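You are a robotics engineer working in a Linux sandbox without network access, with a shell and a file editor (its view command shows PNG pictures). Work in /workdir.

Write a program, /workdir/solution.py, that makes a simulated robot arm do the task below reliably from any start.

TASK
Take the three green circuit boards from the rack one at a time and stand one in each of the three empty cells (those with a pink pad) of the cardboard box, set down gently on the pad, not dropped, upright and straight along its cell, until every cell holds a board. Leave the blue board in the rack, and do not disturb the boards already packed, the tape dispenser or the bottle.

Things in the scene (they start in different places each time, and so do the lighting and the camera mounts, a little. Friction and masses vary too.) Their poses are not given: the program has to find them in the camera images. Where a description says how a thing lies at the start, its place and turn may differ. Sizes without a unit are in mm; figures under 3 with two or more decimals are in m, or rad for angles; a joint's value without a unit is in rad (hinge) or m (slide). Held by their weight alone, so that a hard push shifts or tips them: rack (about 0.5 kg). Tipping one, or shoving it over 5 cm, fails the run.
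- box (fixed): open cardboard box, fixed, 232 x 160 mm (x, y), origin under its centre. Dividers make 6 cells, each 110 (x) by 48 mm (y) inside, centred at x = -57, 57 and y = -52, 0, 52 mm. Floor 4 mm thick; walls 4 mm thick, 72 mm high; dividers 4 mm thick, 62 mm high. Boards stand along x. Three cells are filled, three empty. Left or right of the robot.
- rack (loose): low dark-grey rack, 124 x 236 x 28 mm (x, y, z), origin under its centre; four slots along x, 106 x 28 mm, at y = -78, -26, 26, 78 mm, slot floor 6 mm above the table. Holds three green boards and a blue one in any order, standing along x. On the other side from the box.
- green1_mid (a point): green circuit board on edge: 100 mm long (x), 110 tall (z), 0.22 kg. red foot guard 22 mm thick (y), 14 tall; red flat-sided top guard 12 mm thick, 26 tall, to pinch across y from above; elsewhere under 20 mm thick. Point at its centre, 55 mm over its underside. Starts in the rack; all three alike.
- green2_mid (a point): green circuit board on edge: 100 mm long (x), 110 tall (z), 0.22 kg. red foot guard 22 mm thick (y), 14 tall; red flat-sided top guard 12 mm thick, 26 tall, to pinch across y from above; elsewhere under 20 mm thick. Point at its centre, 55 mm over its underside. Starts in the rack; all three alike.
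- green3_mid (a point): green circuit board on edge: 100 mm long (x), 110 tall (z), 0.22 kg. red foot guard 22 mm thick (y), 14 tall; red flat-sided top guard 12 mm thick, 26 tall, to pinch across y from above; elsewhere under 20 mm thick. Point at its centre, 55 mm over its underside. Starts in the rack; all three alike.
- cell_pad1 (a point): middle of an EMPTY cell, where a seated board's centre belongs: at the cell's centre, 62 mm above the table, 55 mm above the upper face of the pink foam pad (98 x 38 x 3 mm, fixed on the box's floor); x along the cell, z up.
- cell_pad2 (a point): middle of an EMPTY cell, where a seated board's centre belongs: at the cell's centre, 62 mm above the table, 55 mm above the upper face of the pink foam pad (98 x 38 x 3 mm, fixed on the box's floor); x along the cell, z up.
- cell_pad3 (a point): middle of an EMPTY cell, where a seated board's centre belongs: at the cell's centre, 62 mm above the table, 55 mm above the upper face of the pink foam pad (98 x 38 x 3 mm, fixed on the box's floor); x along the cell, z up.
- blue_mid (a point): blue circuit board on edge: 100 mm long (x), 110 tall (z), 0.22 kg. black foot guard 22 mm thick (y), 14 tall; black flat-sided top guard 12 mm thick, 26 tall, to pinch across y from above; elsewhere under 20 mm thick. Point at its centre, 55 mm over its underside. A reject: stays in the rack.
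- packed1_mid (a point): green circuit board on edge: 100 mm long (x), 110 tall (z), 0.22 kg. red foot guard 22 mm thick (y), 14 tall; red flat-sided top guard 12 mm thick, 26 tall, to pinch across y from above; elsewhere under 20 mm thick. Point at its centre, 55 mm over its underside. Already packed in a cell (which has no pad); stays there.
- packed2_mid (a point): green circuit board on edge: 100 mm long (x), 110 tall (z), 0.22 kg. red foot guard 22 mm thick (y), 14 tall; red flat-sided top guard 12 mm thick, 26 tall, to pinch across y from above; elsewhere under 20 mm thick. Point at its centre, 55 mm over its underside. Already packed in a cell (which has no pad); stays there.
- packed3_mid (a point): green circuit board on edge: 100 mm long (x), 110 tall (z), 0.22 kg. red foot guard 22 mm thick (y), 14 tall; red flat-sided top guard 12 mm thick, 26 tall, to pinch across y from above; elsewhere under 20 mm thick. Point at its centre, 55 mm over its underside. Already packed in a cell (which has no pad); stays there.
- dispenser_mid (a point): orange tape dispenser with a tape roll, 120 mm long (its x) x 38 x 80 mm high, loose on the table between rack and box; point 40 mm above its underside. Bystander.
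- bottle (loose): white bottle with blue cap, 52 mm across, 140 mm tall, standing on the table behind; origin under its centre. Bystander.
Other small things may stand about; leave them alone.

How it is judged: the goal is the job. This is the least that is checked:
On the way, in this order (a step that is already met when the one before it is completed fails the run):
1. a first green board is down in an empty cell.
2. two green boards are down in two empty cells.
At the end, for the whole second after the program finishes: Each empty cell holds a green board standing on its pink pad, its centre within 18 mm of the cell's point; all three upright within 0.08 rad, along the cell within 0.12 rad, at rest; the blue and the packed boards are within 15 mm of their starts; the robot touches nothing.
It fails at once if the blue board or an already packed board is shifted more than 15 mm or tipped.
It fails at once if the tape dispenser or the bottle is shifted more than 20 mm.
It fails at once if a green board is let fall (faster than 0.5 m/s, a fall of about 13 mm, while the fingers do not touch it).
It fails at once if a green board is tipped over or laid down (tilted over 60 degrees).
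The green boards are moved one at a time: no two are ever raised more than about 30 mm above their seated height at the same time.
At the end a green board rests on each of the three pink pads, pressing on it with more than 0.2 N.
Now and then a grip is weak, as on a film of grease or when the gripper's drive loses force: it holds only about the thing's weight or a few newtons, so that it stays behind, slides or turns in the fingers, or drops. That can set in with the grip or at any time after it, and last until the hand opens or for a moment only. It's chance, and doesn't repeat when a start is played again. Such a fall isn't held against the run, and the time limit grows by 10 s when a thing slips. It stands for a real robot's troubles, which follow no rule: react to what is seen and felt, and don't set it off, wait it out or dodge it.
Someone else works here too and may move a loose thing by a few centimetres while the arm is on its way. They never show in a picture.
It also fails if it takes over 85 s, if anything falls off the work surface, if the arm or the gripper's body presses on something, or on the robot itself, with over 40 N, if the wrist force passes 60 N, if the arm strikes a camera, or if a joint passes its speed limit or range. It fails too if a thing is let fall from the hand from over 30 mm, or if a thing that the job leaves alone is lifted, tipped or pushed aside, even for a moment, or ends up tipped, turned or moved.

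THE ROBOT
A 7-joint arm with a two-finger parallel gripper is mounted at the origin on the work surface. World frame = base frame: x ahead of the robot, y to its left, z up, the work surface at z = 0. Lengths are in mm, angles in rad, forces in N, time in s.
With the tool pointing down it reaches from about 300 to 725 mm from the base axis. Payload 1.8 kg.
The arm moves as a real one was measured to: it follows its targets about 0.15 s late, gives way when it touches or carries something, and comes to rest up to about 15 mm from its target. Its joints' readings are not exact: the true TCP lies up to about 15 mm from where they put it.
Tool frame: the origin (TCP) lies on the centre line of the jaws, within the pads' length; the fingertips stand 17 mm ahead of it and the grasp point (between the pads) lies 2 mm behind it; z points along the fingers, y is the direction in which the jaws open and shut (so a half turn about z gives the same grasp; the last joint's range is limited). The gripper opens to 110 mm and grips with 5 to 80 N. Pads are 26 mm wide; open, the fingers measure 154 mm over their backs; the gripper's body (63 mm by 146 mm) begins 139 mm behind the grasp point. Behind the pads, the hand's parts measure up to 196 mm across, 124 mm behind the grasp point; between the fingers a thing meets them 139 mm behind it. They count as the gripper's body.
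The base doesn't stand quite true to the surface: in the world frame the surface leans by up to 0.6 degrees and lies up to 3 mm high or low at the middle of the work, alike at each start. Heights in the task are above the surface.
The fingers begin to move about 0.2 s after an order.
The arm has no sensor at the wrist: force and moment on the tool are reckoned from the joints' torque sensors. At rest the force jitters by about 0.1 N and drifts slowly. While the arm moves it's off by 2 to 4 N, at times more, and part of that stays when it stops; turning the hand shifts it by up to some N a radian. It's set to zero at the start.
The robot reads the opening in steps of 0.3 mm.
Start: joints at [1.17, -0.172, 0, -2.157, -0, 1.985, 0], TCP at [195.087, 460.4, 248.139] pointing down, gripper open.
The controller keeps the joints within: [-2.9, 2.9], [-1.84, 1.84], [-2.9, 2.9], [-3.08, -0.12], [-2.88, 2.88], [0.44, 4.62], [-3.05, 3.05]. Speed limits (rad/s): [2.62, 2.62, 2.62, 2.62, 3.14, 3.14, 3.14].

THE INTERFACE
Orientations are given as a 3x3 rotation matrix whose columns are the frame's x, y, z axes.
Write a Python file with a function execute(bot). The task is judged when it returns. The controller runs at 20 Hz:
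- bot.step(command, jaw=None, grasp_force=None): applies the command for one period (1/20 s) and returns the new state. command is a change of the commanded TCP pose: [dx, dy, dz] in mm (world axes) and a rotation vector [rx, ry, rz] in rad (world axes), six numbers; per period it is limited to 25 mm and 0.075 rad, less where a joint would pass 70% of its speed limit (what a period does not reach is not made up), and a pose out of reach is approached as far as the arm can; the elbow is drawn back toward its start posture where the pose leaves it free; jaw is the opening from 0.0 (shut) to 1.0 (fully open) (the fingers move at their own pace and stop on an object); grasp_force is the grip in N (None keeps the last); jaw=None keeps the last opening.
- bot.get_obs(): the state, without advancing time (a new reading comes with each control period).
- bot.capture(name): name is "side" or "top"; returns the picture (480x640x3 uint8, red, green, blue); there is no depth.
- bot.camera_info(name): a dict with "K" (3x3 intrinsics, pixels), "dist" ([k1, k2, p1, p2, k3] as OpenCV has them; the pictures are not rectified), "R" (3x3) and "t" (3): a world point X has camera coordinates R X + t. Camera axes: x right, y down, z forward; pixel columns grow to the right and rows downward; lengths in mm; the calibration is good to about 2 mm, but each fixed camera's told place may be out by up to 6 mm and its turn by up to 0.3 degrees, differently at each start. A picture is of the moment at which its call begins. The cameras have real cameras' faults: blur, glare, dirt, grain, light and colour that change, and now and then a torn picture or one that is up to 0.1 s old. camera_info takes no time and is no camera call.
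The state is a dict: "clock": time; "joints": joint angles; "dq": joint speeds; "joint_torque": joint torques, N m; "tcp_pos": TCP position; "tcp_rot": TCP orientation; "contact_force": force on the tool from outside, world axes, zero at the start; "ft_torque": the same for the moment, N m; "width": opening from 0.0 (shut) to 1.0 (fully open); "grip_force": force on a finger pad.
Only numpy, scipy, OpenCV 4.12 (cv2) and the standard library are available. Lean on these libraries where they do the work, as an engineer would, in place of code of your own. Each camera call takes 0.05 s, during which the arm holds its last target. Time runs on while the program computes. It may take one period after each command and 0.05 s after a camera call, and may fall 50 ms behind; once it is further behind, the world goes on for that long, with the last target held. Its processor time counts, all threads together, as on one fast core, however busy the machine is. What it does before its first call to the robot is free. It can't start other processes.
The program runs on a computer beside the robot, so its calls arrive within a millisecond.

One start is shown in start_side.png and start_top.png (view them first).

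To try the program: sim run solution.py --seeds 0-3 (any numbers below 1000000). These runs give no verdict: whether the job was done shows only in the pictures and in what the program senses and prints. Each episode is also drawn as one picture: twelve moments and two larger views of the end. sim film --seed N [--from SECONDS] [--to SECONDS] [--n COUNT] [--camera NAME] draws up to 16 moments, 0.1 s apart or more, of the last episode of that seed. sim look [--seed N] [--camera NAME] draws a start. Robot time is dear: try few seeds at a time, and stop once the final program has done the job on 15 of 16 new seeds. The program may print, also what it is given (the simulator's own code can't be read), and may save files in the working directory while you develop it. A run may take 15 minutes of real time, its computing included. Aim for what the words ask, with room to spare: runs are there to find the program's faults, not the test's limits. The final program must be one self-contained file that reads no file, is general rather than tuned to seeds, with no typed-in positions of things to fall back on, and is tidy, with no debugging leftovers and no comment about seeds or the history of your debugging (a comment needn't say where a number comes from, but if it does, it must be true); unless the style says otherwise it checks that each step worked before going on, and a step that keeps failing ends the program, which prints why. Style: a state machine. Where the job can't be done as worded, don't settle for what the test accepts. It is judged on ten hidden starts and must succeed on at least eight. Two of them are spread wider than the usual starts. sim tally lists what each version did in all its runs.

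```bash
cd /workdir; ls -la; sim --help; nproc; python3 -V
```

View /workdir/start_side.png

View /workdir/start_top.png

```text
total 796
drwxr-xr-x  3 agent agent   4096 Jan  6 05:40 .
drwxr-xr-x 23 root  root    4096 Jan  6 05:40 ..
drwxr-xr-x  2 agent agent   4096 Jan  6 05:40 pics
-rw-r--r--  1 agent agent 417431 Jan  1  1970 start_side.png
-rw-r--r--  1 agent agent 383140 Jan  1  1970 start_top.png
usage: sim [-h] {run,look,film,tally} ...

positional arguments:
  {run,look,film,tally}

options:
  -h, --help            show this help message and exit
4
Python 3.13.15
```

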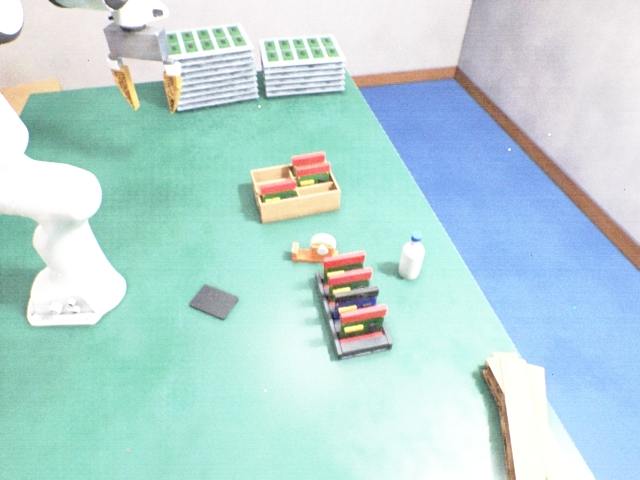

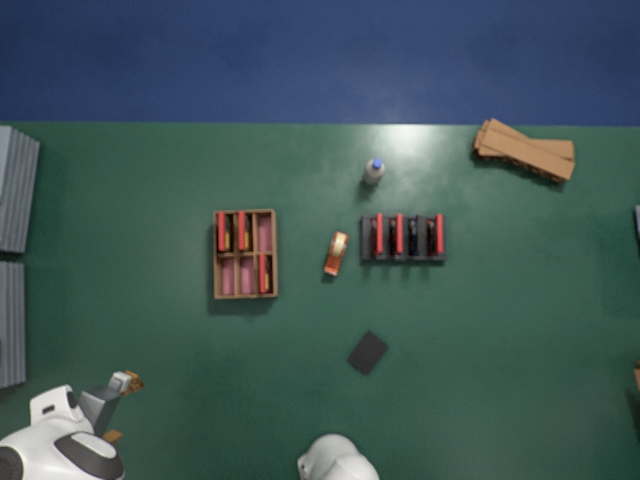

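```bash
cd /workdir; for c in run look film tally; do sim $c --help; done; ls pics; python3 -c "
import cv2
a=cv2.imread('start_top.png');cv2.imwrite('a.png',cv2.resize(a[140:330,190:470],None,fx=5,fy=5,interpolation=cv2.INTER_CUBIC))
a=cv2.imread('start_side.png');cv2.imwrite('b.png',np.hstack([cv2.resize(a[130:370,230:440],None,fx=4,fy=4,interpolation=cv2.INTER_CUBIC),cv2.resize(a[0:120,90:200],None,fx=8,fy=8,interpolation=cv2.INTER_CUBIC)])) if (np:=__import__('numpy')) else 0"
```

View /workdir/a.png

View /workdir/b.png

```text
usage: sim run [-h] [--seeds SEEDS] [--film] program

positional arguments:
  program

options:
  -h, --help     show this help message and exit
  --seeds SEEDS
  --film
usage: sim look [-h] [--seed SEED] [--camera CAMERA]

options:
  -h, --help       show this help message and exit
  --seed SEED
  --camera CAMERA
usage: sim film [-h] [--seed SEED] [--from START] [--to STOP] [--n N]
                [--camera CAMERA]

options:
  -h, --help       show this help message and exit
  --seed SEED
  --from START
  --to STOP
  --n N
  --camera CAMERA
usage: sim tally [-h] [program]

positional arguments:
  program

options:
  -h, --help  show this help message and exit
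```

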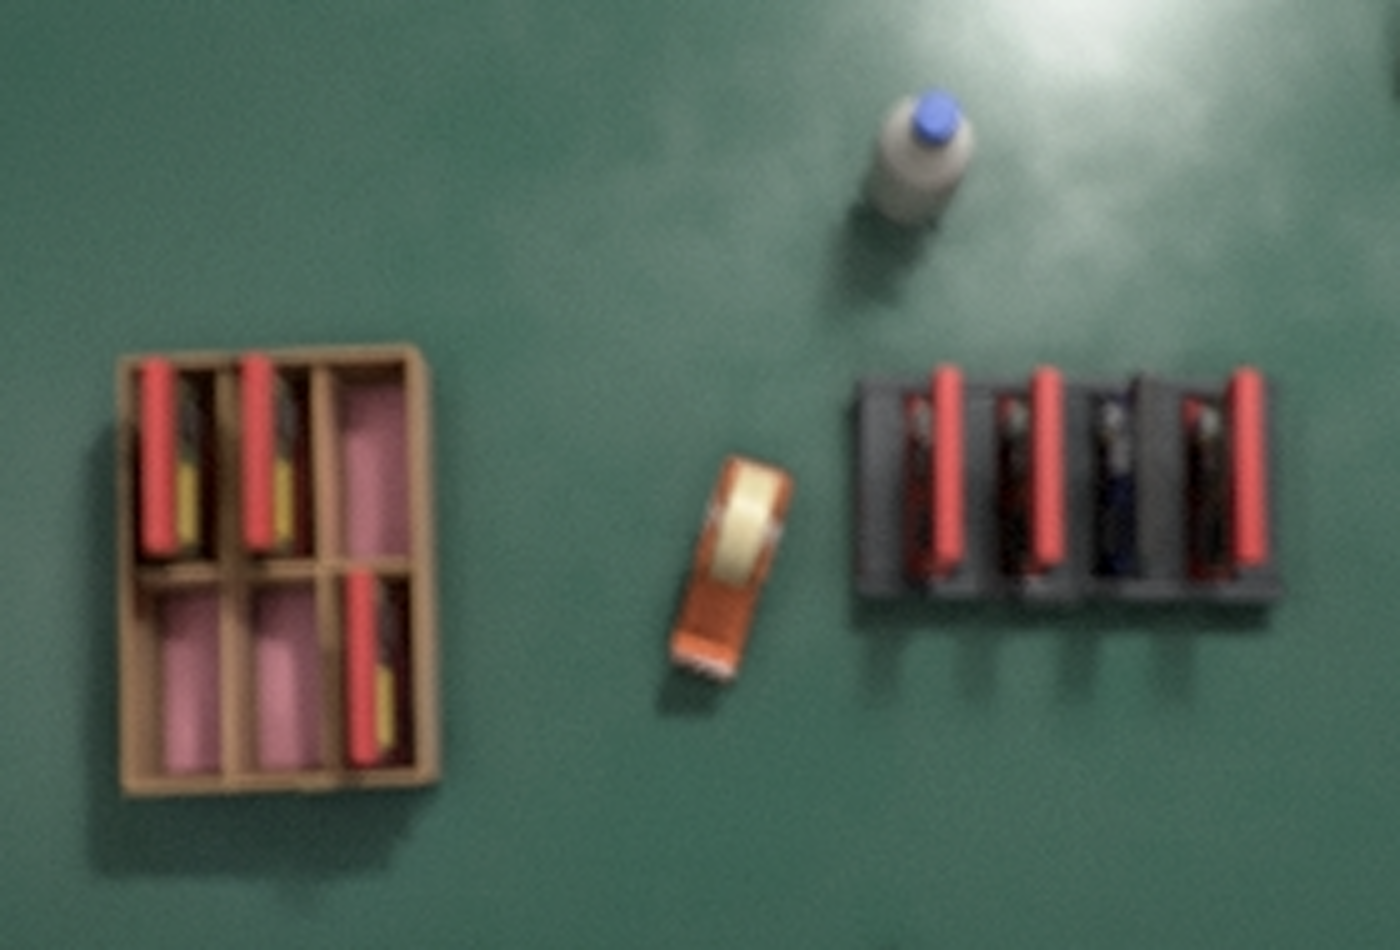

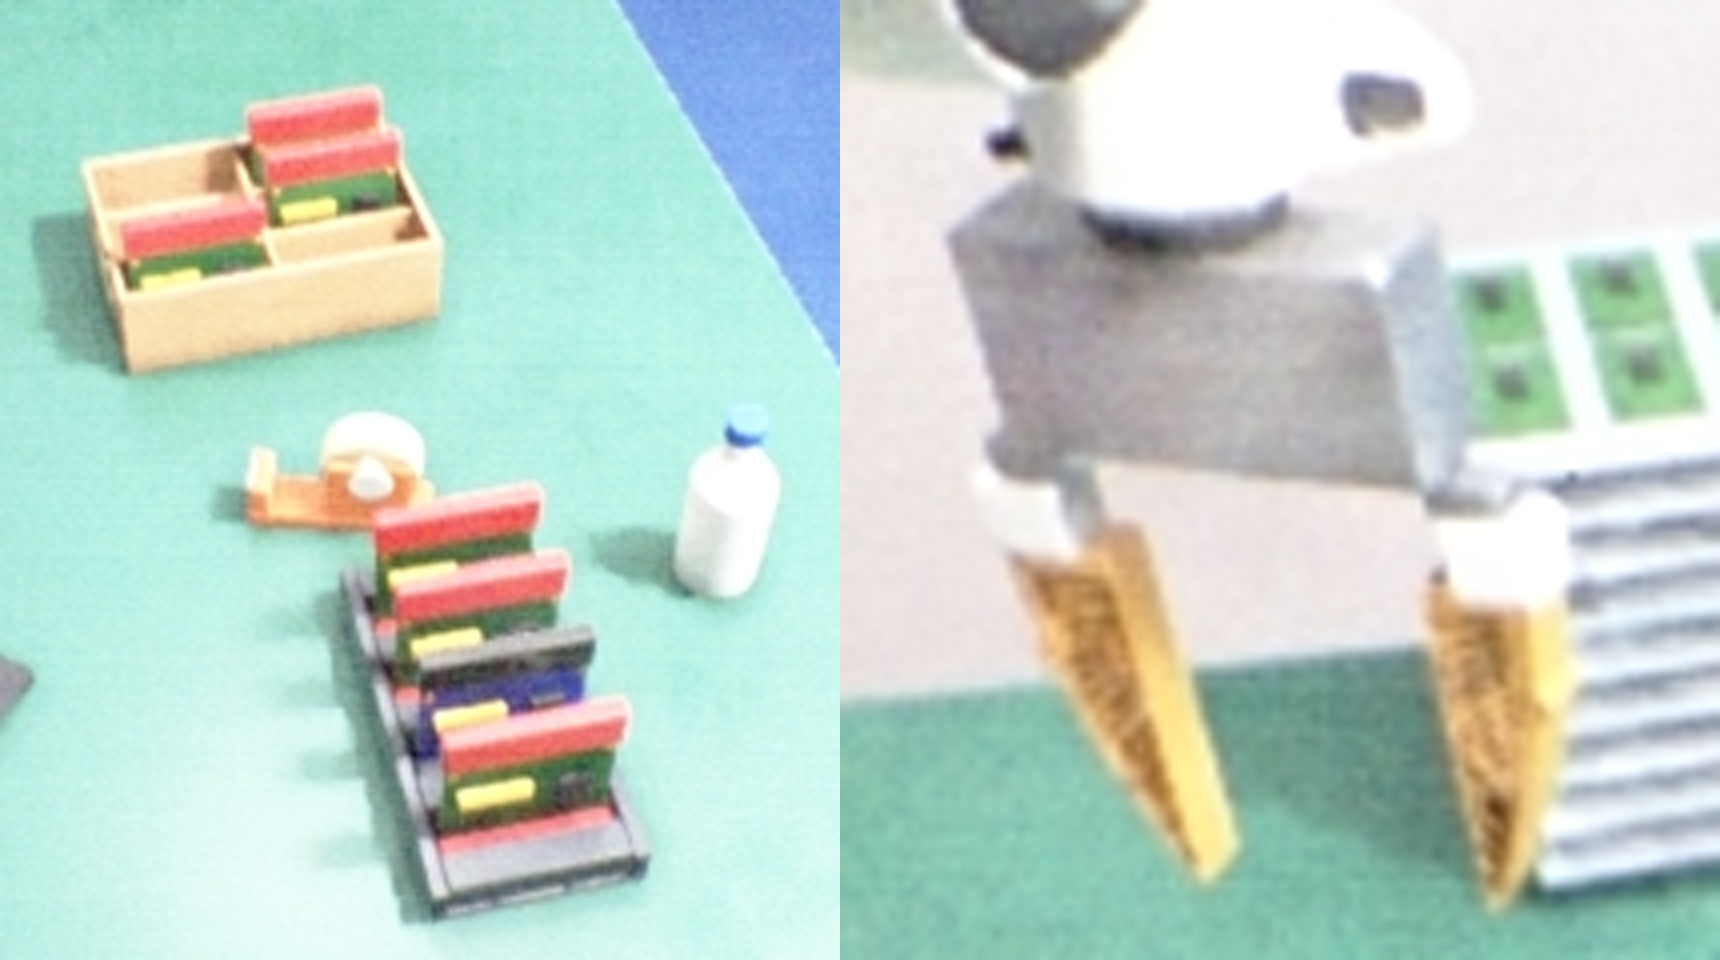

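```bash
cd /workdir; time (for s in 1 2 3 4 5 6 7 8 9 10 11 12; do sim look --seed $s --camera top; sim look --seed $s --camera side; done); ls pics; python3 -c "
import cv2,glob
print(cv2.imread(glob.glob('pics/*')[0]).shape)"
```

```text
picture: /workdir/pics/look_1.png
picture: /workdir/pics/look_2.png
picture: /workdir/pics/look_3.png
picture: /workdir/pics/look_4.png
picture: /workdir/pics/look_5.png
picture: /workdir/pics/look_6.png
picture: /workdir/pics/look_7.png
picture: /workdir/pics/look_8.png
picture: /workdir/pics/look_9.png
picture: /workdir/pics/look_10.png
picture: /workdir/pics/look_11.png
picture: /workdir/pics/look_12.png
picture: /workdir/pics/look_13.png
picture: /workdir/pics/look_14.png
picture: /workdir/pics/look_15.png
picture: /workdir/pics/look_16.png
picture: /workdir/pics/look_17.png
picture: /workdir/pics/look_18.png
picture: /workdir/pics/look_19.png
picture: /workdir/pics/look_20.png
picture: /workdir/pics/look_21.png
picture: /workdir/pics/look_22.png
picture: /workdir/pics/look_23.png
picture: /workdir/pics/look_24.png
look_1.png
look_10.png
look_11.png
look_12.png
look_13.png
look_14.png
look_15.png
look_16.png
look_17.png
look_18.png
look_19.png
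look_2.png
look_20.png
look_21.png
look_22.png
look_23.png
look_24.png
look_3.png
look_4.png
look_5.png
look_6.png
look_7.png
look_8.png
look_9.png
(480, 640, 3)

real	0m30.043s
user	0m0.562s
sys	0m0.106s
```

```bash
cd /workdir; python3 -c "
import cv2,numpy as np
for n,o,c in (('a',1,(slice(90,390),slice(120,520))),('b',2,(slice(110,410),slice(130,530)))):
  im=[cv2.imread(f'pics/look_{2*i+o}.png')[c] for i in range(12)]
  cv2.imwrite(n+'.png',cv2.resize(np.vstack([np.hstack(im[i*4:i*4+4]) for i in range(3)]),None,fx=1.2,fy=1.2))"
```

View /workdir/a.png

View /workdir/b.png

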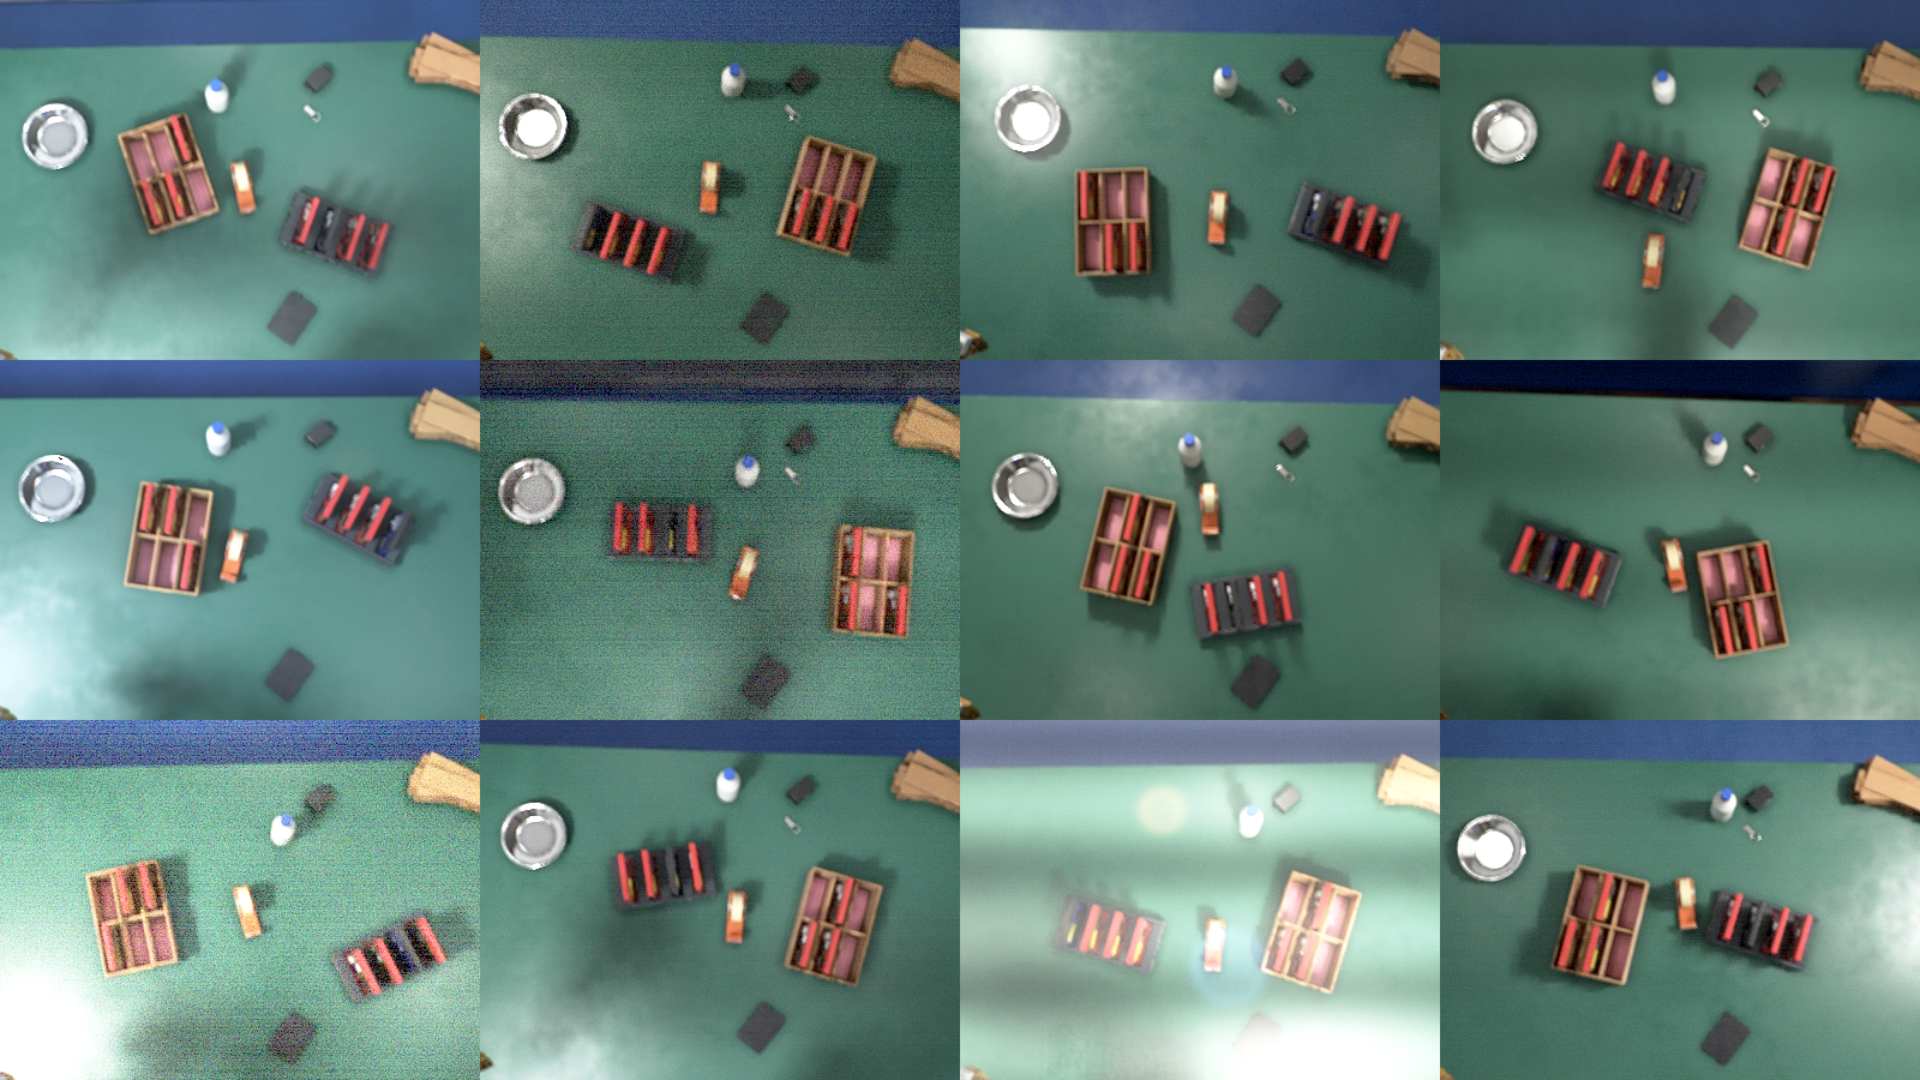

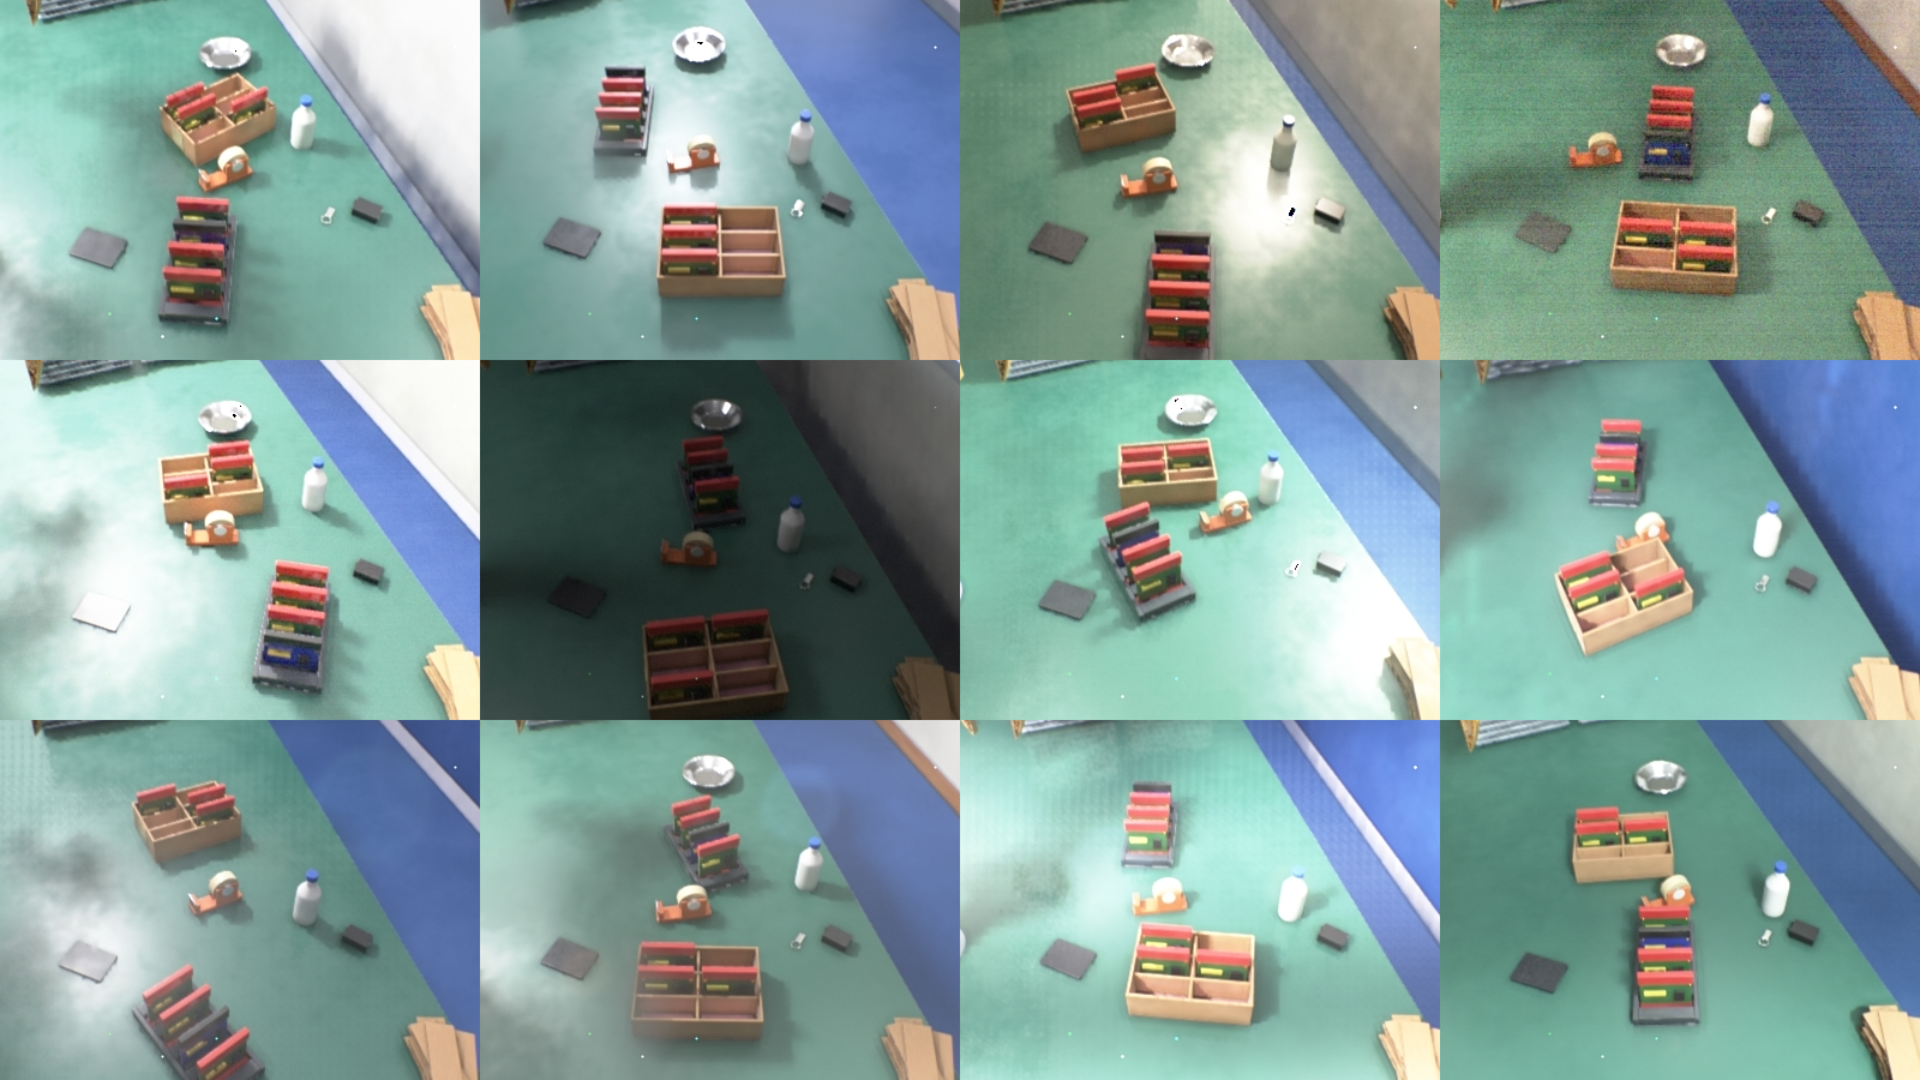

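```bash
cd /workdir; mkdir -p data; cat > probe.py <<'E'
import numpy as np, pickle, time, os
from scipy.spatial.transform import Rotation as Ro
def execute(bot):
    D={'cam':{n:bot.camera_info(n) for n in('top','side')},'shots':[],'log':[]}
    def shot(k=4):
        D['shots'].append((bot.get_obs(),{n:[bot.capture(n) for _ in range(k)] for n in('top','side')}))
    o=bot.get_obs(); print(o, D['cam'])
    shot(6)
    p=np.array(o['tcp_pos']);R=Ro.from_matrix(o['tcp_rot'])
    down=Ro.from_matrix(np.diag([1,-1,-1.]))
    for tp,yaw,tilt,jaw in [((500,200,200),0,.6,1),((500,200,200),0,0,.4),((500,0,200),0,.6,1),((500,-200,200),0,.6,.4),((500,-200,200),0,0,.4),((400,-200,180),.4,0,.4)]:
        Rt=Ro.from_euler('z',yaw)*Ro.from_euler('y',-tilt)*down
        dp=np.array(tp)-p; dr=(Rt*R.inv()).as_rotvec()
        n=int(max(np.linalg.norm(dp)/12,np.linalg.norm(dr)/.035,12))
        u=np.linspace(0,1,n+1); s=np.diff(3*u**2-2*u**3)
        for d in list(s)+[0]*16:
            o=bot.step(np.r_[dp*d,dr*d],jaw=jaw); p=p+dp*d; R=Ro.from_rotvec(dr*d)*R
            D['log'].append((p,R.as_matrix(),o))
        print(np.round(o['tcp_pos']-p,1),np.round((Ro.from_matrix(o['tcp_rot'])*R.inv()).as_rotvec(),3),np.round(o['contact_force'],1),np.round(o['joints'],2),o['width'],o['clock'])
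        shot()
    pickle.dump(D,open('data/probe_%d.pkl'%int(abs(D['cam']['top']['t'][0])*1000),'wb'))
E
time sim run probe.py --seeds 1-3; ls -tr data
```

```text
seed 1: ran (14.9 s)
  peaks (forces smoothed over 0.04 s; joint_speed as a share of its limit): {'wrist_N': 3.29, 'joint_speed': 0.56}
  printed:
    {'clock': 0.0, 'joints': array([ 1.17000047e+00, -1.69765007e-01,  4.85360651e-07, -2.15623408e+00,
            4.58948950e-07,  1.98541094e+00, -1.12751521e-06]), 'dq': array([-0.0014266 , -0.00045034,  0.0018369 ,  0.00126779,  0.00128766,
            0.00091276,  0.00087577]), 'joint_torque': array([-6.32661885e-02, -2.75566571e+01, -1.09261862e-01,  2.53864700e+01,
            8.26627908e-01,  2.70524532e+00, -6.27443764e-03]), 'tcp_pos': array([195.14917851, 460.54987971, 247.41624207]), 'tcp_rot': array([[ 3.90149728e-01,  9.20751334e-01, -4.13145663e-04],
           [ 9.20750819e-01, -3.90149947e-01, -9.74152029e-04],
           [-1.05814054e-03, -3.39058122e-07, -9.99999440e-01]]), 'contact_force': array([0., 0., 0.]), 'ft_torque': array([ 0.00497583, -0.01138446,  0.00336821]), 'grip_force': 0.0, 'width': 1.0008325791855204} {'top': {'K': array([[461.06      ,   0.        , 322.1       ],
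           [  0.        , 460.91333333, 239.18666667],
           [  0.        ,   0.        ,   1.        ]]), 'dist': array([ 7.630e-03, -4.988e-02, -9.000e-05, -4.700e-04,  3.309e-02]), 'R': array([[-0.02001781, -0.99977215, -0.0074116 ],
           [-0.99088795,  0.02082641, -0.13306889],
           [ 0.13319292,  0.00468032, -0.99107908]]), 't': array([  33.86345835,  599.4862348 , 1224.86021981])}, 'side': {'K': array([[434.21,   0.  , 319.42],
           [  0.  , 433.64, 237.98],
           [  0.  ,   0.  ,   1.  ]]), 'dist': array([-0.05131,  0.06301, -0.00028,  0.00131, -0.0217 ]), 'R': array([[ 0.95757921, -0.28750111, -0.01962553],
           [-0.21775397, -0.67730176, -0.70274144],
           [ 0.18874654,  0.67720413, -0.7111746 ]]), 't': array([-567.24454981,  190.16831626, 1067.85349607])}}
    [-5.  -3.9 -3. ] [-0.019  0.014  0.008] [-5.   2.3 -2.3] [ 0.31 -0.36  0.11 -2.7  -0.68  2.82  1.01] 1.0008325791855204 3.25
    [ 6.2 -2.3 -4. ] [-0.011 -0.026 -0.011] [-3.4  0.7  0.3] [ 0.47 -0.02 -0.09 -2.13 -0.03  2.13  0.41] 0.39876923076923076 5.3
    [-3.9 -1.3 -4. ] [ 0.007  0.019 -0.016] [-2.7  1.5 -1. ] [ 0.14 -0.51 -0.21 -2.89 -0.35  2.96  0.26] 1.0008325791855204 7.35
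    [-0.1  2.4  0.8] [ 0.009 -0.016 -0.008] [-4.8  0.7 -0.4] [ 0.27 -0.48 -0.8  -2.75 -0.12  2.94 -0.44] 0.39876923076923076 9.35
    [ 3.3 -5.  -4.1] [-0.019 -0.013  0.017] [-1.   0.7 -0.3] [ 0.04 -0.02 -0.41 -2.12 -0.02  2.13 -0.38] 0.39876923076923076 11.4
    [-4.9  1.7  2. ] [ 0.007  0.018 -0.015] [-2.6  1.   1.7] [-0.16 -0.28 -0.29 -2.43 -0.1   2.14 -0.77] 0.39876923076923076 13.2
seed 2: ran (14.9 s)
  peaks (forces smoothed over 0.04 s; joint_speed as a share of its limit): {'wrist_N': 3.29, 'joint_speed': 0.56}
  printed:
    {'clock': 0.0, 'joints': array([ 1.17000397e+00, -1.69764918e-01,  2.16095890e-06, -2.15623173e+00,
           -2.37551215e-06,  1.98541303e+00,  6.08735125e-07]), 'dq': array([ 1.27117388e-03,  2.78352742e-04,  9.59497463e-04, -1.64365546e-03,
            1.06220359e-03, -1.91279207e-05,  3.11216112e-04]), 'joint_torque': array([ -0.07467688, -27.6253679 ,  -0.22114255,  25.29654382,
             0.78045371,   2.68157521,  -0.08607276]), 'tcp_pos': array([195.14816818, 460.55210085, 247.41749063]), 'tcp_rot': array([[ 3.90145528e-01,  9.20753116e-01, -4.08793647e-04],
           [ 9.20752603e-01, -3.90145742e-01, -9.71270338e-04],
           [-1.05378929e-03,  2.53896415e-06, -9.99999445e-01]]), 'contact_force': array([0., 0., 0.]), 'ft_torque': array([ 0.00125314,  0.00653774, -0.0035607 ]), 'grip_force': 0.0, 'width': 1.0008325791855204} {'top': {'K': array([[461.06      ,   0.        , 322.1       ],
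           [  0.        , 460.91333333, 239.18666667],
           [  0.        ,   0.        ,   1.        ]]), 'dist': array([ 7.630e-03, -4.988e-02, -9.000e-05, -4.700e-04,  3.309e-02]), 'R': array([[ 0.01448567, -0.99966425,  0.02148398],
           [-0.99151203, -0.01713734, -0.12888057],
           [ 0.12920548, -0.0194347 , -0.99142737]]), 't': array([  -1.76961679,  607.23967888, 1231.60337992])}, 'side': {'K': array([[434.21,   0.  , 319.42],
           [  0.  , 433.64, 237.98],
           [  0.  ,   0.  ,   1.  ]]), 'dist': array([-0.05131,  0.06301, -0.00028,  0.00131, -0.0217 ]), 'R': array([[ 0.95853095, -0.28479376,  0.01053216],
           [-0.19976163, -0.69777772, -0.68789647],
           [ 0.20325773,  0.65726613, -0.72573241]]), 't': array([-587.68874499,  171.58442606, 1074.06141381])}}
    [-5.  -3.9 -3. ] [-0.019  0.014  0.008] [-0.7 -1.4 -0.8] [ 0.31 -0.36  0.11 -2.7  -0.68  2.82  1.01] 1.0008325791855204 3.25
    [ 6.2 -2.3 -4. ] [-0.011 -0.026 -0.011] [ 1.1 -0.9  1.4] [ 0.47 -0.02 -0.09 -2.13 -0.03  2.13  0.41] 0.39876923076923076 5.3
    [-3.9 -1.3 -4. ] [ 0.007  0.019 -0.016] [-1.3 -0.9 -0.4] [ 0.14 -0.51 -0.21 -2.89 -0.35  2.96  0.26] 1.0008325791855204 7.35
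    [-0.1  2.4  0.8] [ 0.009 -0.016 -0.008] [-0.5 -2.8 -0.8] [ 0.27 -0.48 -0.8  -2.75 -0.12  2.94 -0.44] 0.39876923076923076 9.35
    [ 3.4 -5.  -4.1] [-0.019 -0.013  0.017] [-0.1 -2.5 -0.3] [ 0.04 -0.02 -0.41 -2.12 -0.02  2.13 -0.38] 0.39876923076923076 11.4
    [-4.9  1.7  2. ] [ 0.007  0.018 -0.015] [-1.  -2.1 -0.2] [-0.16 -0.28 -0.29 -2.43 -0.1   2.14 -0.77] 0.39876923076923076 13.2
seed 3: ran (14.97 s, 0.07 s of it while the program computed)
  peaks (forces smoothed over 0.04 s; joint_speed as a share of its limit): {'wrist_N': 3.28, 'joint_speed': 0.56}
  printed:
    {'clock': 0.0, 'joints': array([ 1.17000145e+00, -1.69765387e-01, -4.41159944e-07, -2.15623203e+00,
            3.96535339e-06,  1.98540956e+00,  1.43024794e-06]), 'dq': array([ 3.17843465e-04,  6.38804994e-04, -4.95420636e-04, -1.21842327e-03,
            1.77372247e-04, -1.58479418e-03,  7.30457963e-05]), 'joint_torque': array([ 1.32315611e-03, -2.75934011e+01, -1.82060192e-01,  2.52281799e+01,
            7.78507548e-01,  2.72502448e+00,  9.34867555e-03]), 'tcp_pos': array([195.1484355 , 460.55065267, 247.41728176]), 'tcp_rot': array([[ 3.90153323e-01,  9.20749810e-01, -4.15830722e-04],
           [ 9.20749297e-01, -3.90153544e-01, -9.71861865e-04],
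           [-1.05707946e-03, -3.70070968e-06, -9.99999441e-01]]), 'contact_force': array([0., 0., 0.]), 'ft_torque': array([-0.00331163, -0.00460376, -0.00703995]), 'grip_force': 0.0, 'width': 1.0008325791855204} {'top': {'K': array([[461.06      ,   0.        , 322.1       ],
           [  0.        , 460.91333333, 239.18666667],
           [  0.        ,   0.        ,   1.        ]]), 'dist': array([ 7.630e-03, -4.988e-02, -9.000e-05, -4.700e-04,  3.309e-02]), 'R': array([[ 0.02333452, -0.99967007, -0.01073546],
           [-0.994657  , -0.02213464, -0.10083412],
           [ 0.10056323,  0.01303101, -0.99484533]]), 't': array([  19.08412695,  585.02788211, 1247.44436654])}, 'side': {'K': array([[434.21,   0.  , 319.42],
           [  0.  , 433.64, 237.98],
           [  0.  ,   0.  ,   1.  ]]), 'dist': array([-0.05131,  0.06301, -0.00028,  0.00131, -0.0217 ]), 'R': array([[ 0.96019591, -0.27917589,  0.00919979],
           [-0.19195417, -0.68341643, -0.70434053],
           [ 0.20292218,  0.67453896, -0.70980263]]), 't': array([-565.35748497,  170.11087807, 1047.06018026])}}
    [-5.  -3.9 -3. ] [-0.019  0.014  0.008] [-0.3 -2.5 -2. ] [ 0.31 -0.36  0.11 -2.7  -0.68  2.82  1.01] 1.0008325791855204 3.25
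    [ 6.2 -2.3 -4. ] [-0.011 -0.026 -0.011] [-1.4 -0.7 -1.2] [ 0.47 -0.02 -0.09 -2.13 -0.03  2.13  0.41] 0.39876923076923076 5.3
    [-3.9 -1.3 -4. ] [ 0.007  0.019 -0.016] [-1.1 -1.2 -0.3] [ 0.14 -0.51 -0.21 -2.89 -0.35  2.96  0.26] 1.0008325791855204 7.35
    [-0.1  2.4  0.8] [ 0.009 -0.016 -0.008] [-0.9 -0.6 -1.9] [ 0.27 -0.48 -0.8  -2.75 -0.12  2.94 -0.44] 0.39876923076923076 9.35
    [ 3.4 -5.  -4.1] [-0.019 -0.013  0.017] [-0.  -1.6 -2. ] [ 0.04 -0.02 -0.41 -2.12 -0.02  2.13 -0.38] 0.39876923076923076 11.4
    [-4.9  1.7  2. ] [ 0.007  0.018 -0.015] [-0.5 -0.5 -2.7] [-0.16 -0.28 -0.29 -2.43 -0.1   2.14 -0.77] 0.39876923076923076 13.2
seed 1 drawn, picture: /workdir/pics/film_3_1.png
seed 2 drawn, picture: /workdir/pics/film_3_2.png
seed 3 drawn, picture: /workdir/pics/film_3_3.png
3 run
probe_19084.pkl
probe_1769.pkl
probe_33863.pkl

real	0m25.153s
user	0m0.019s
sys	0m0.005s
```

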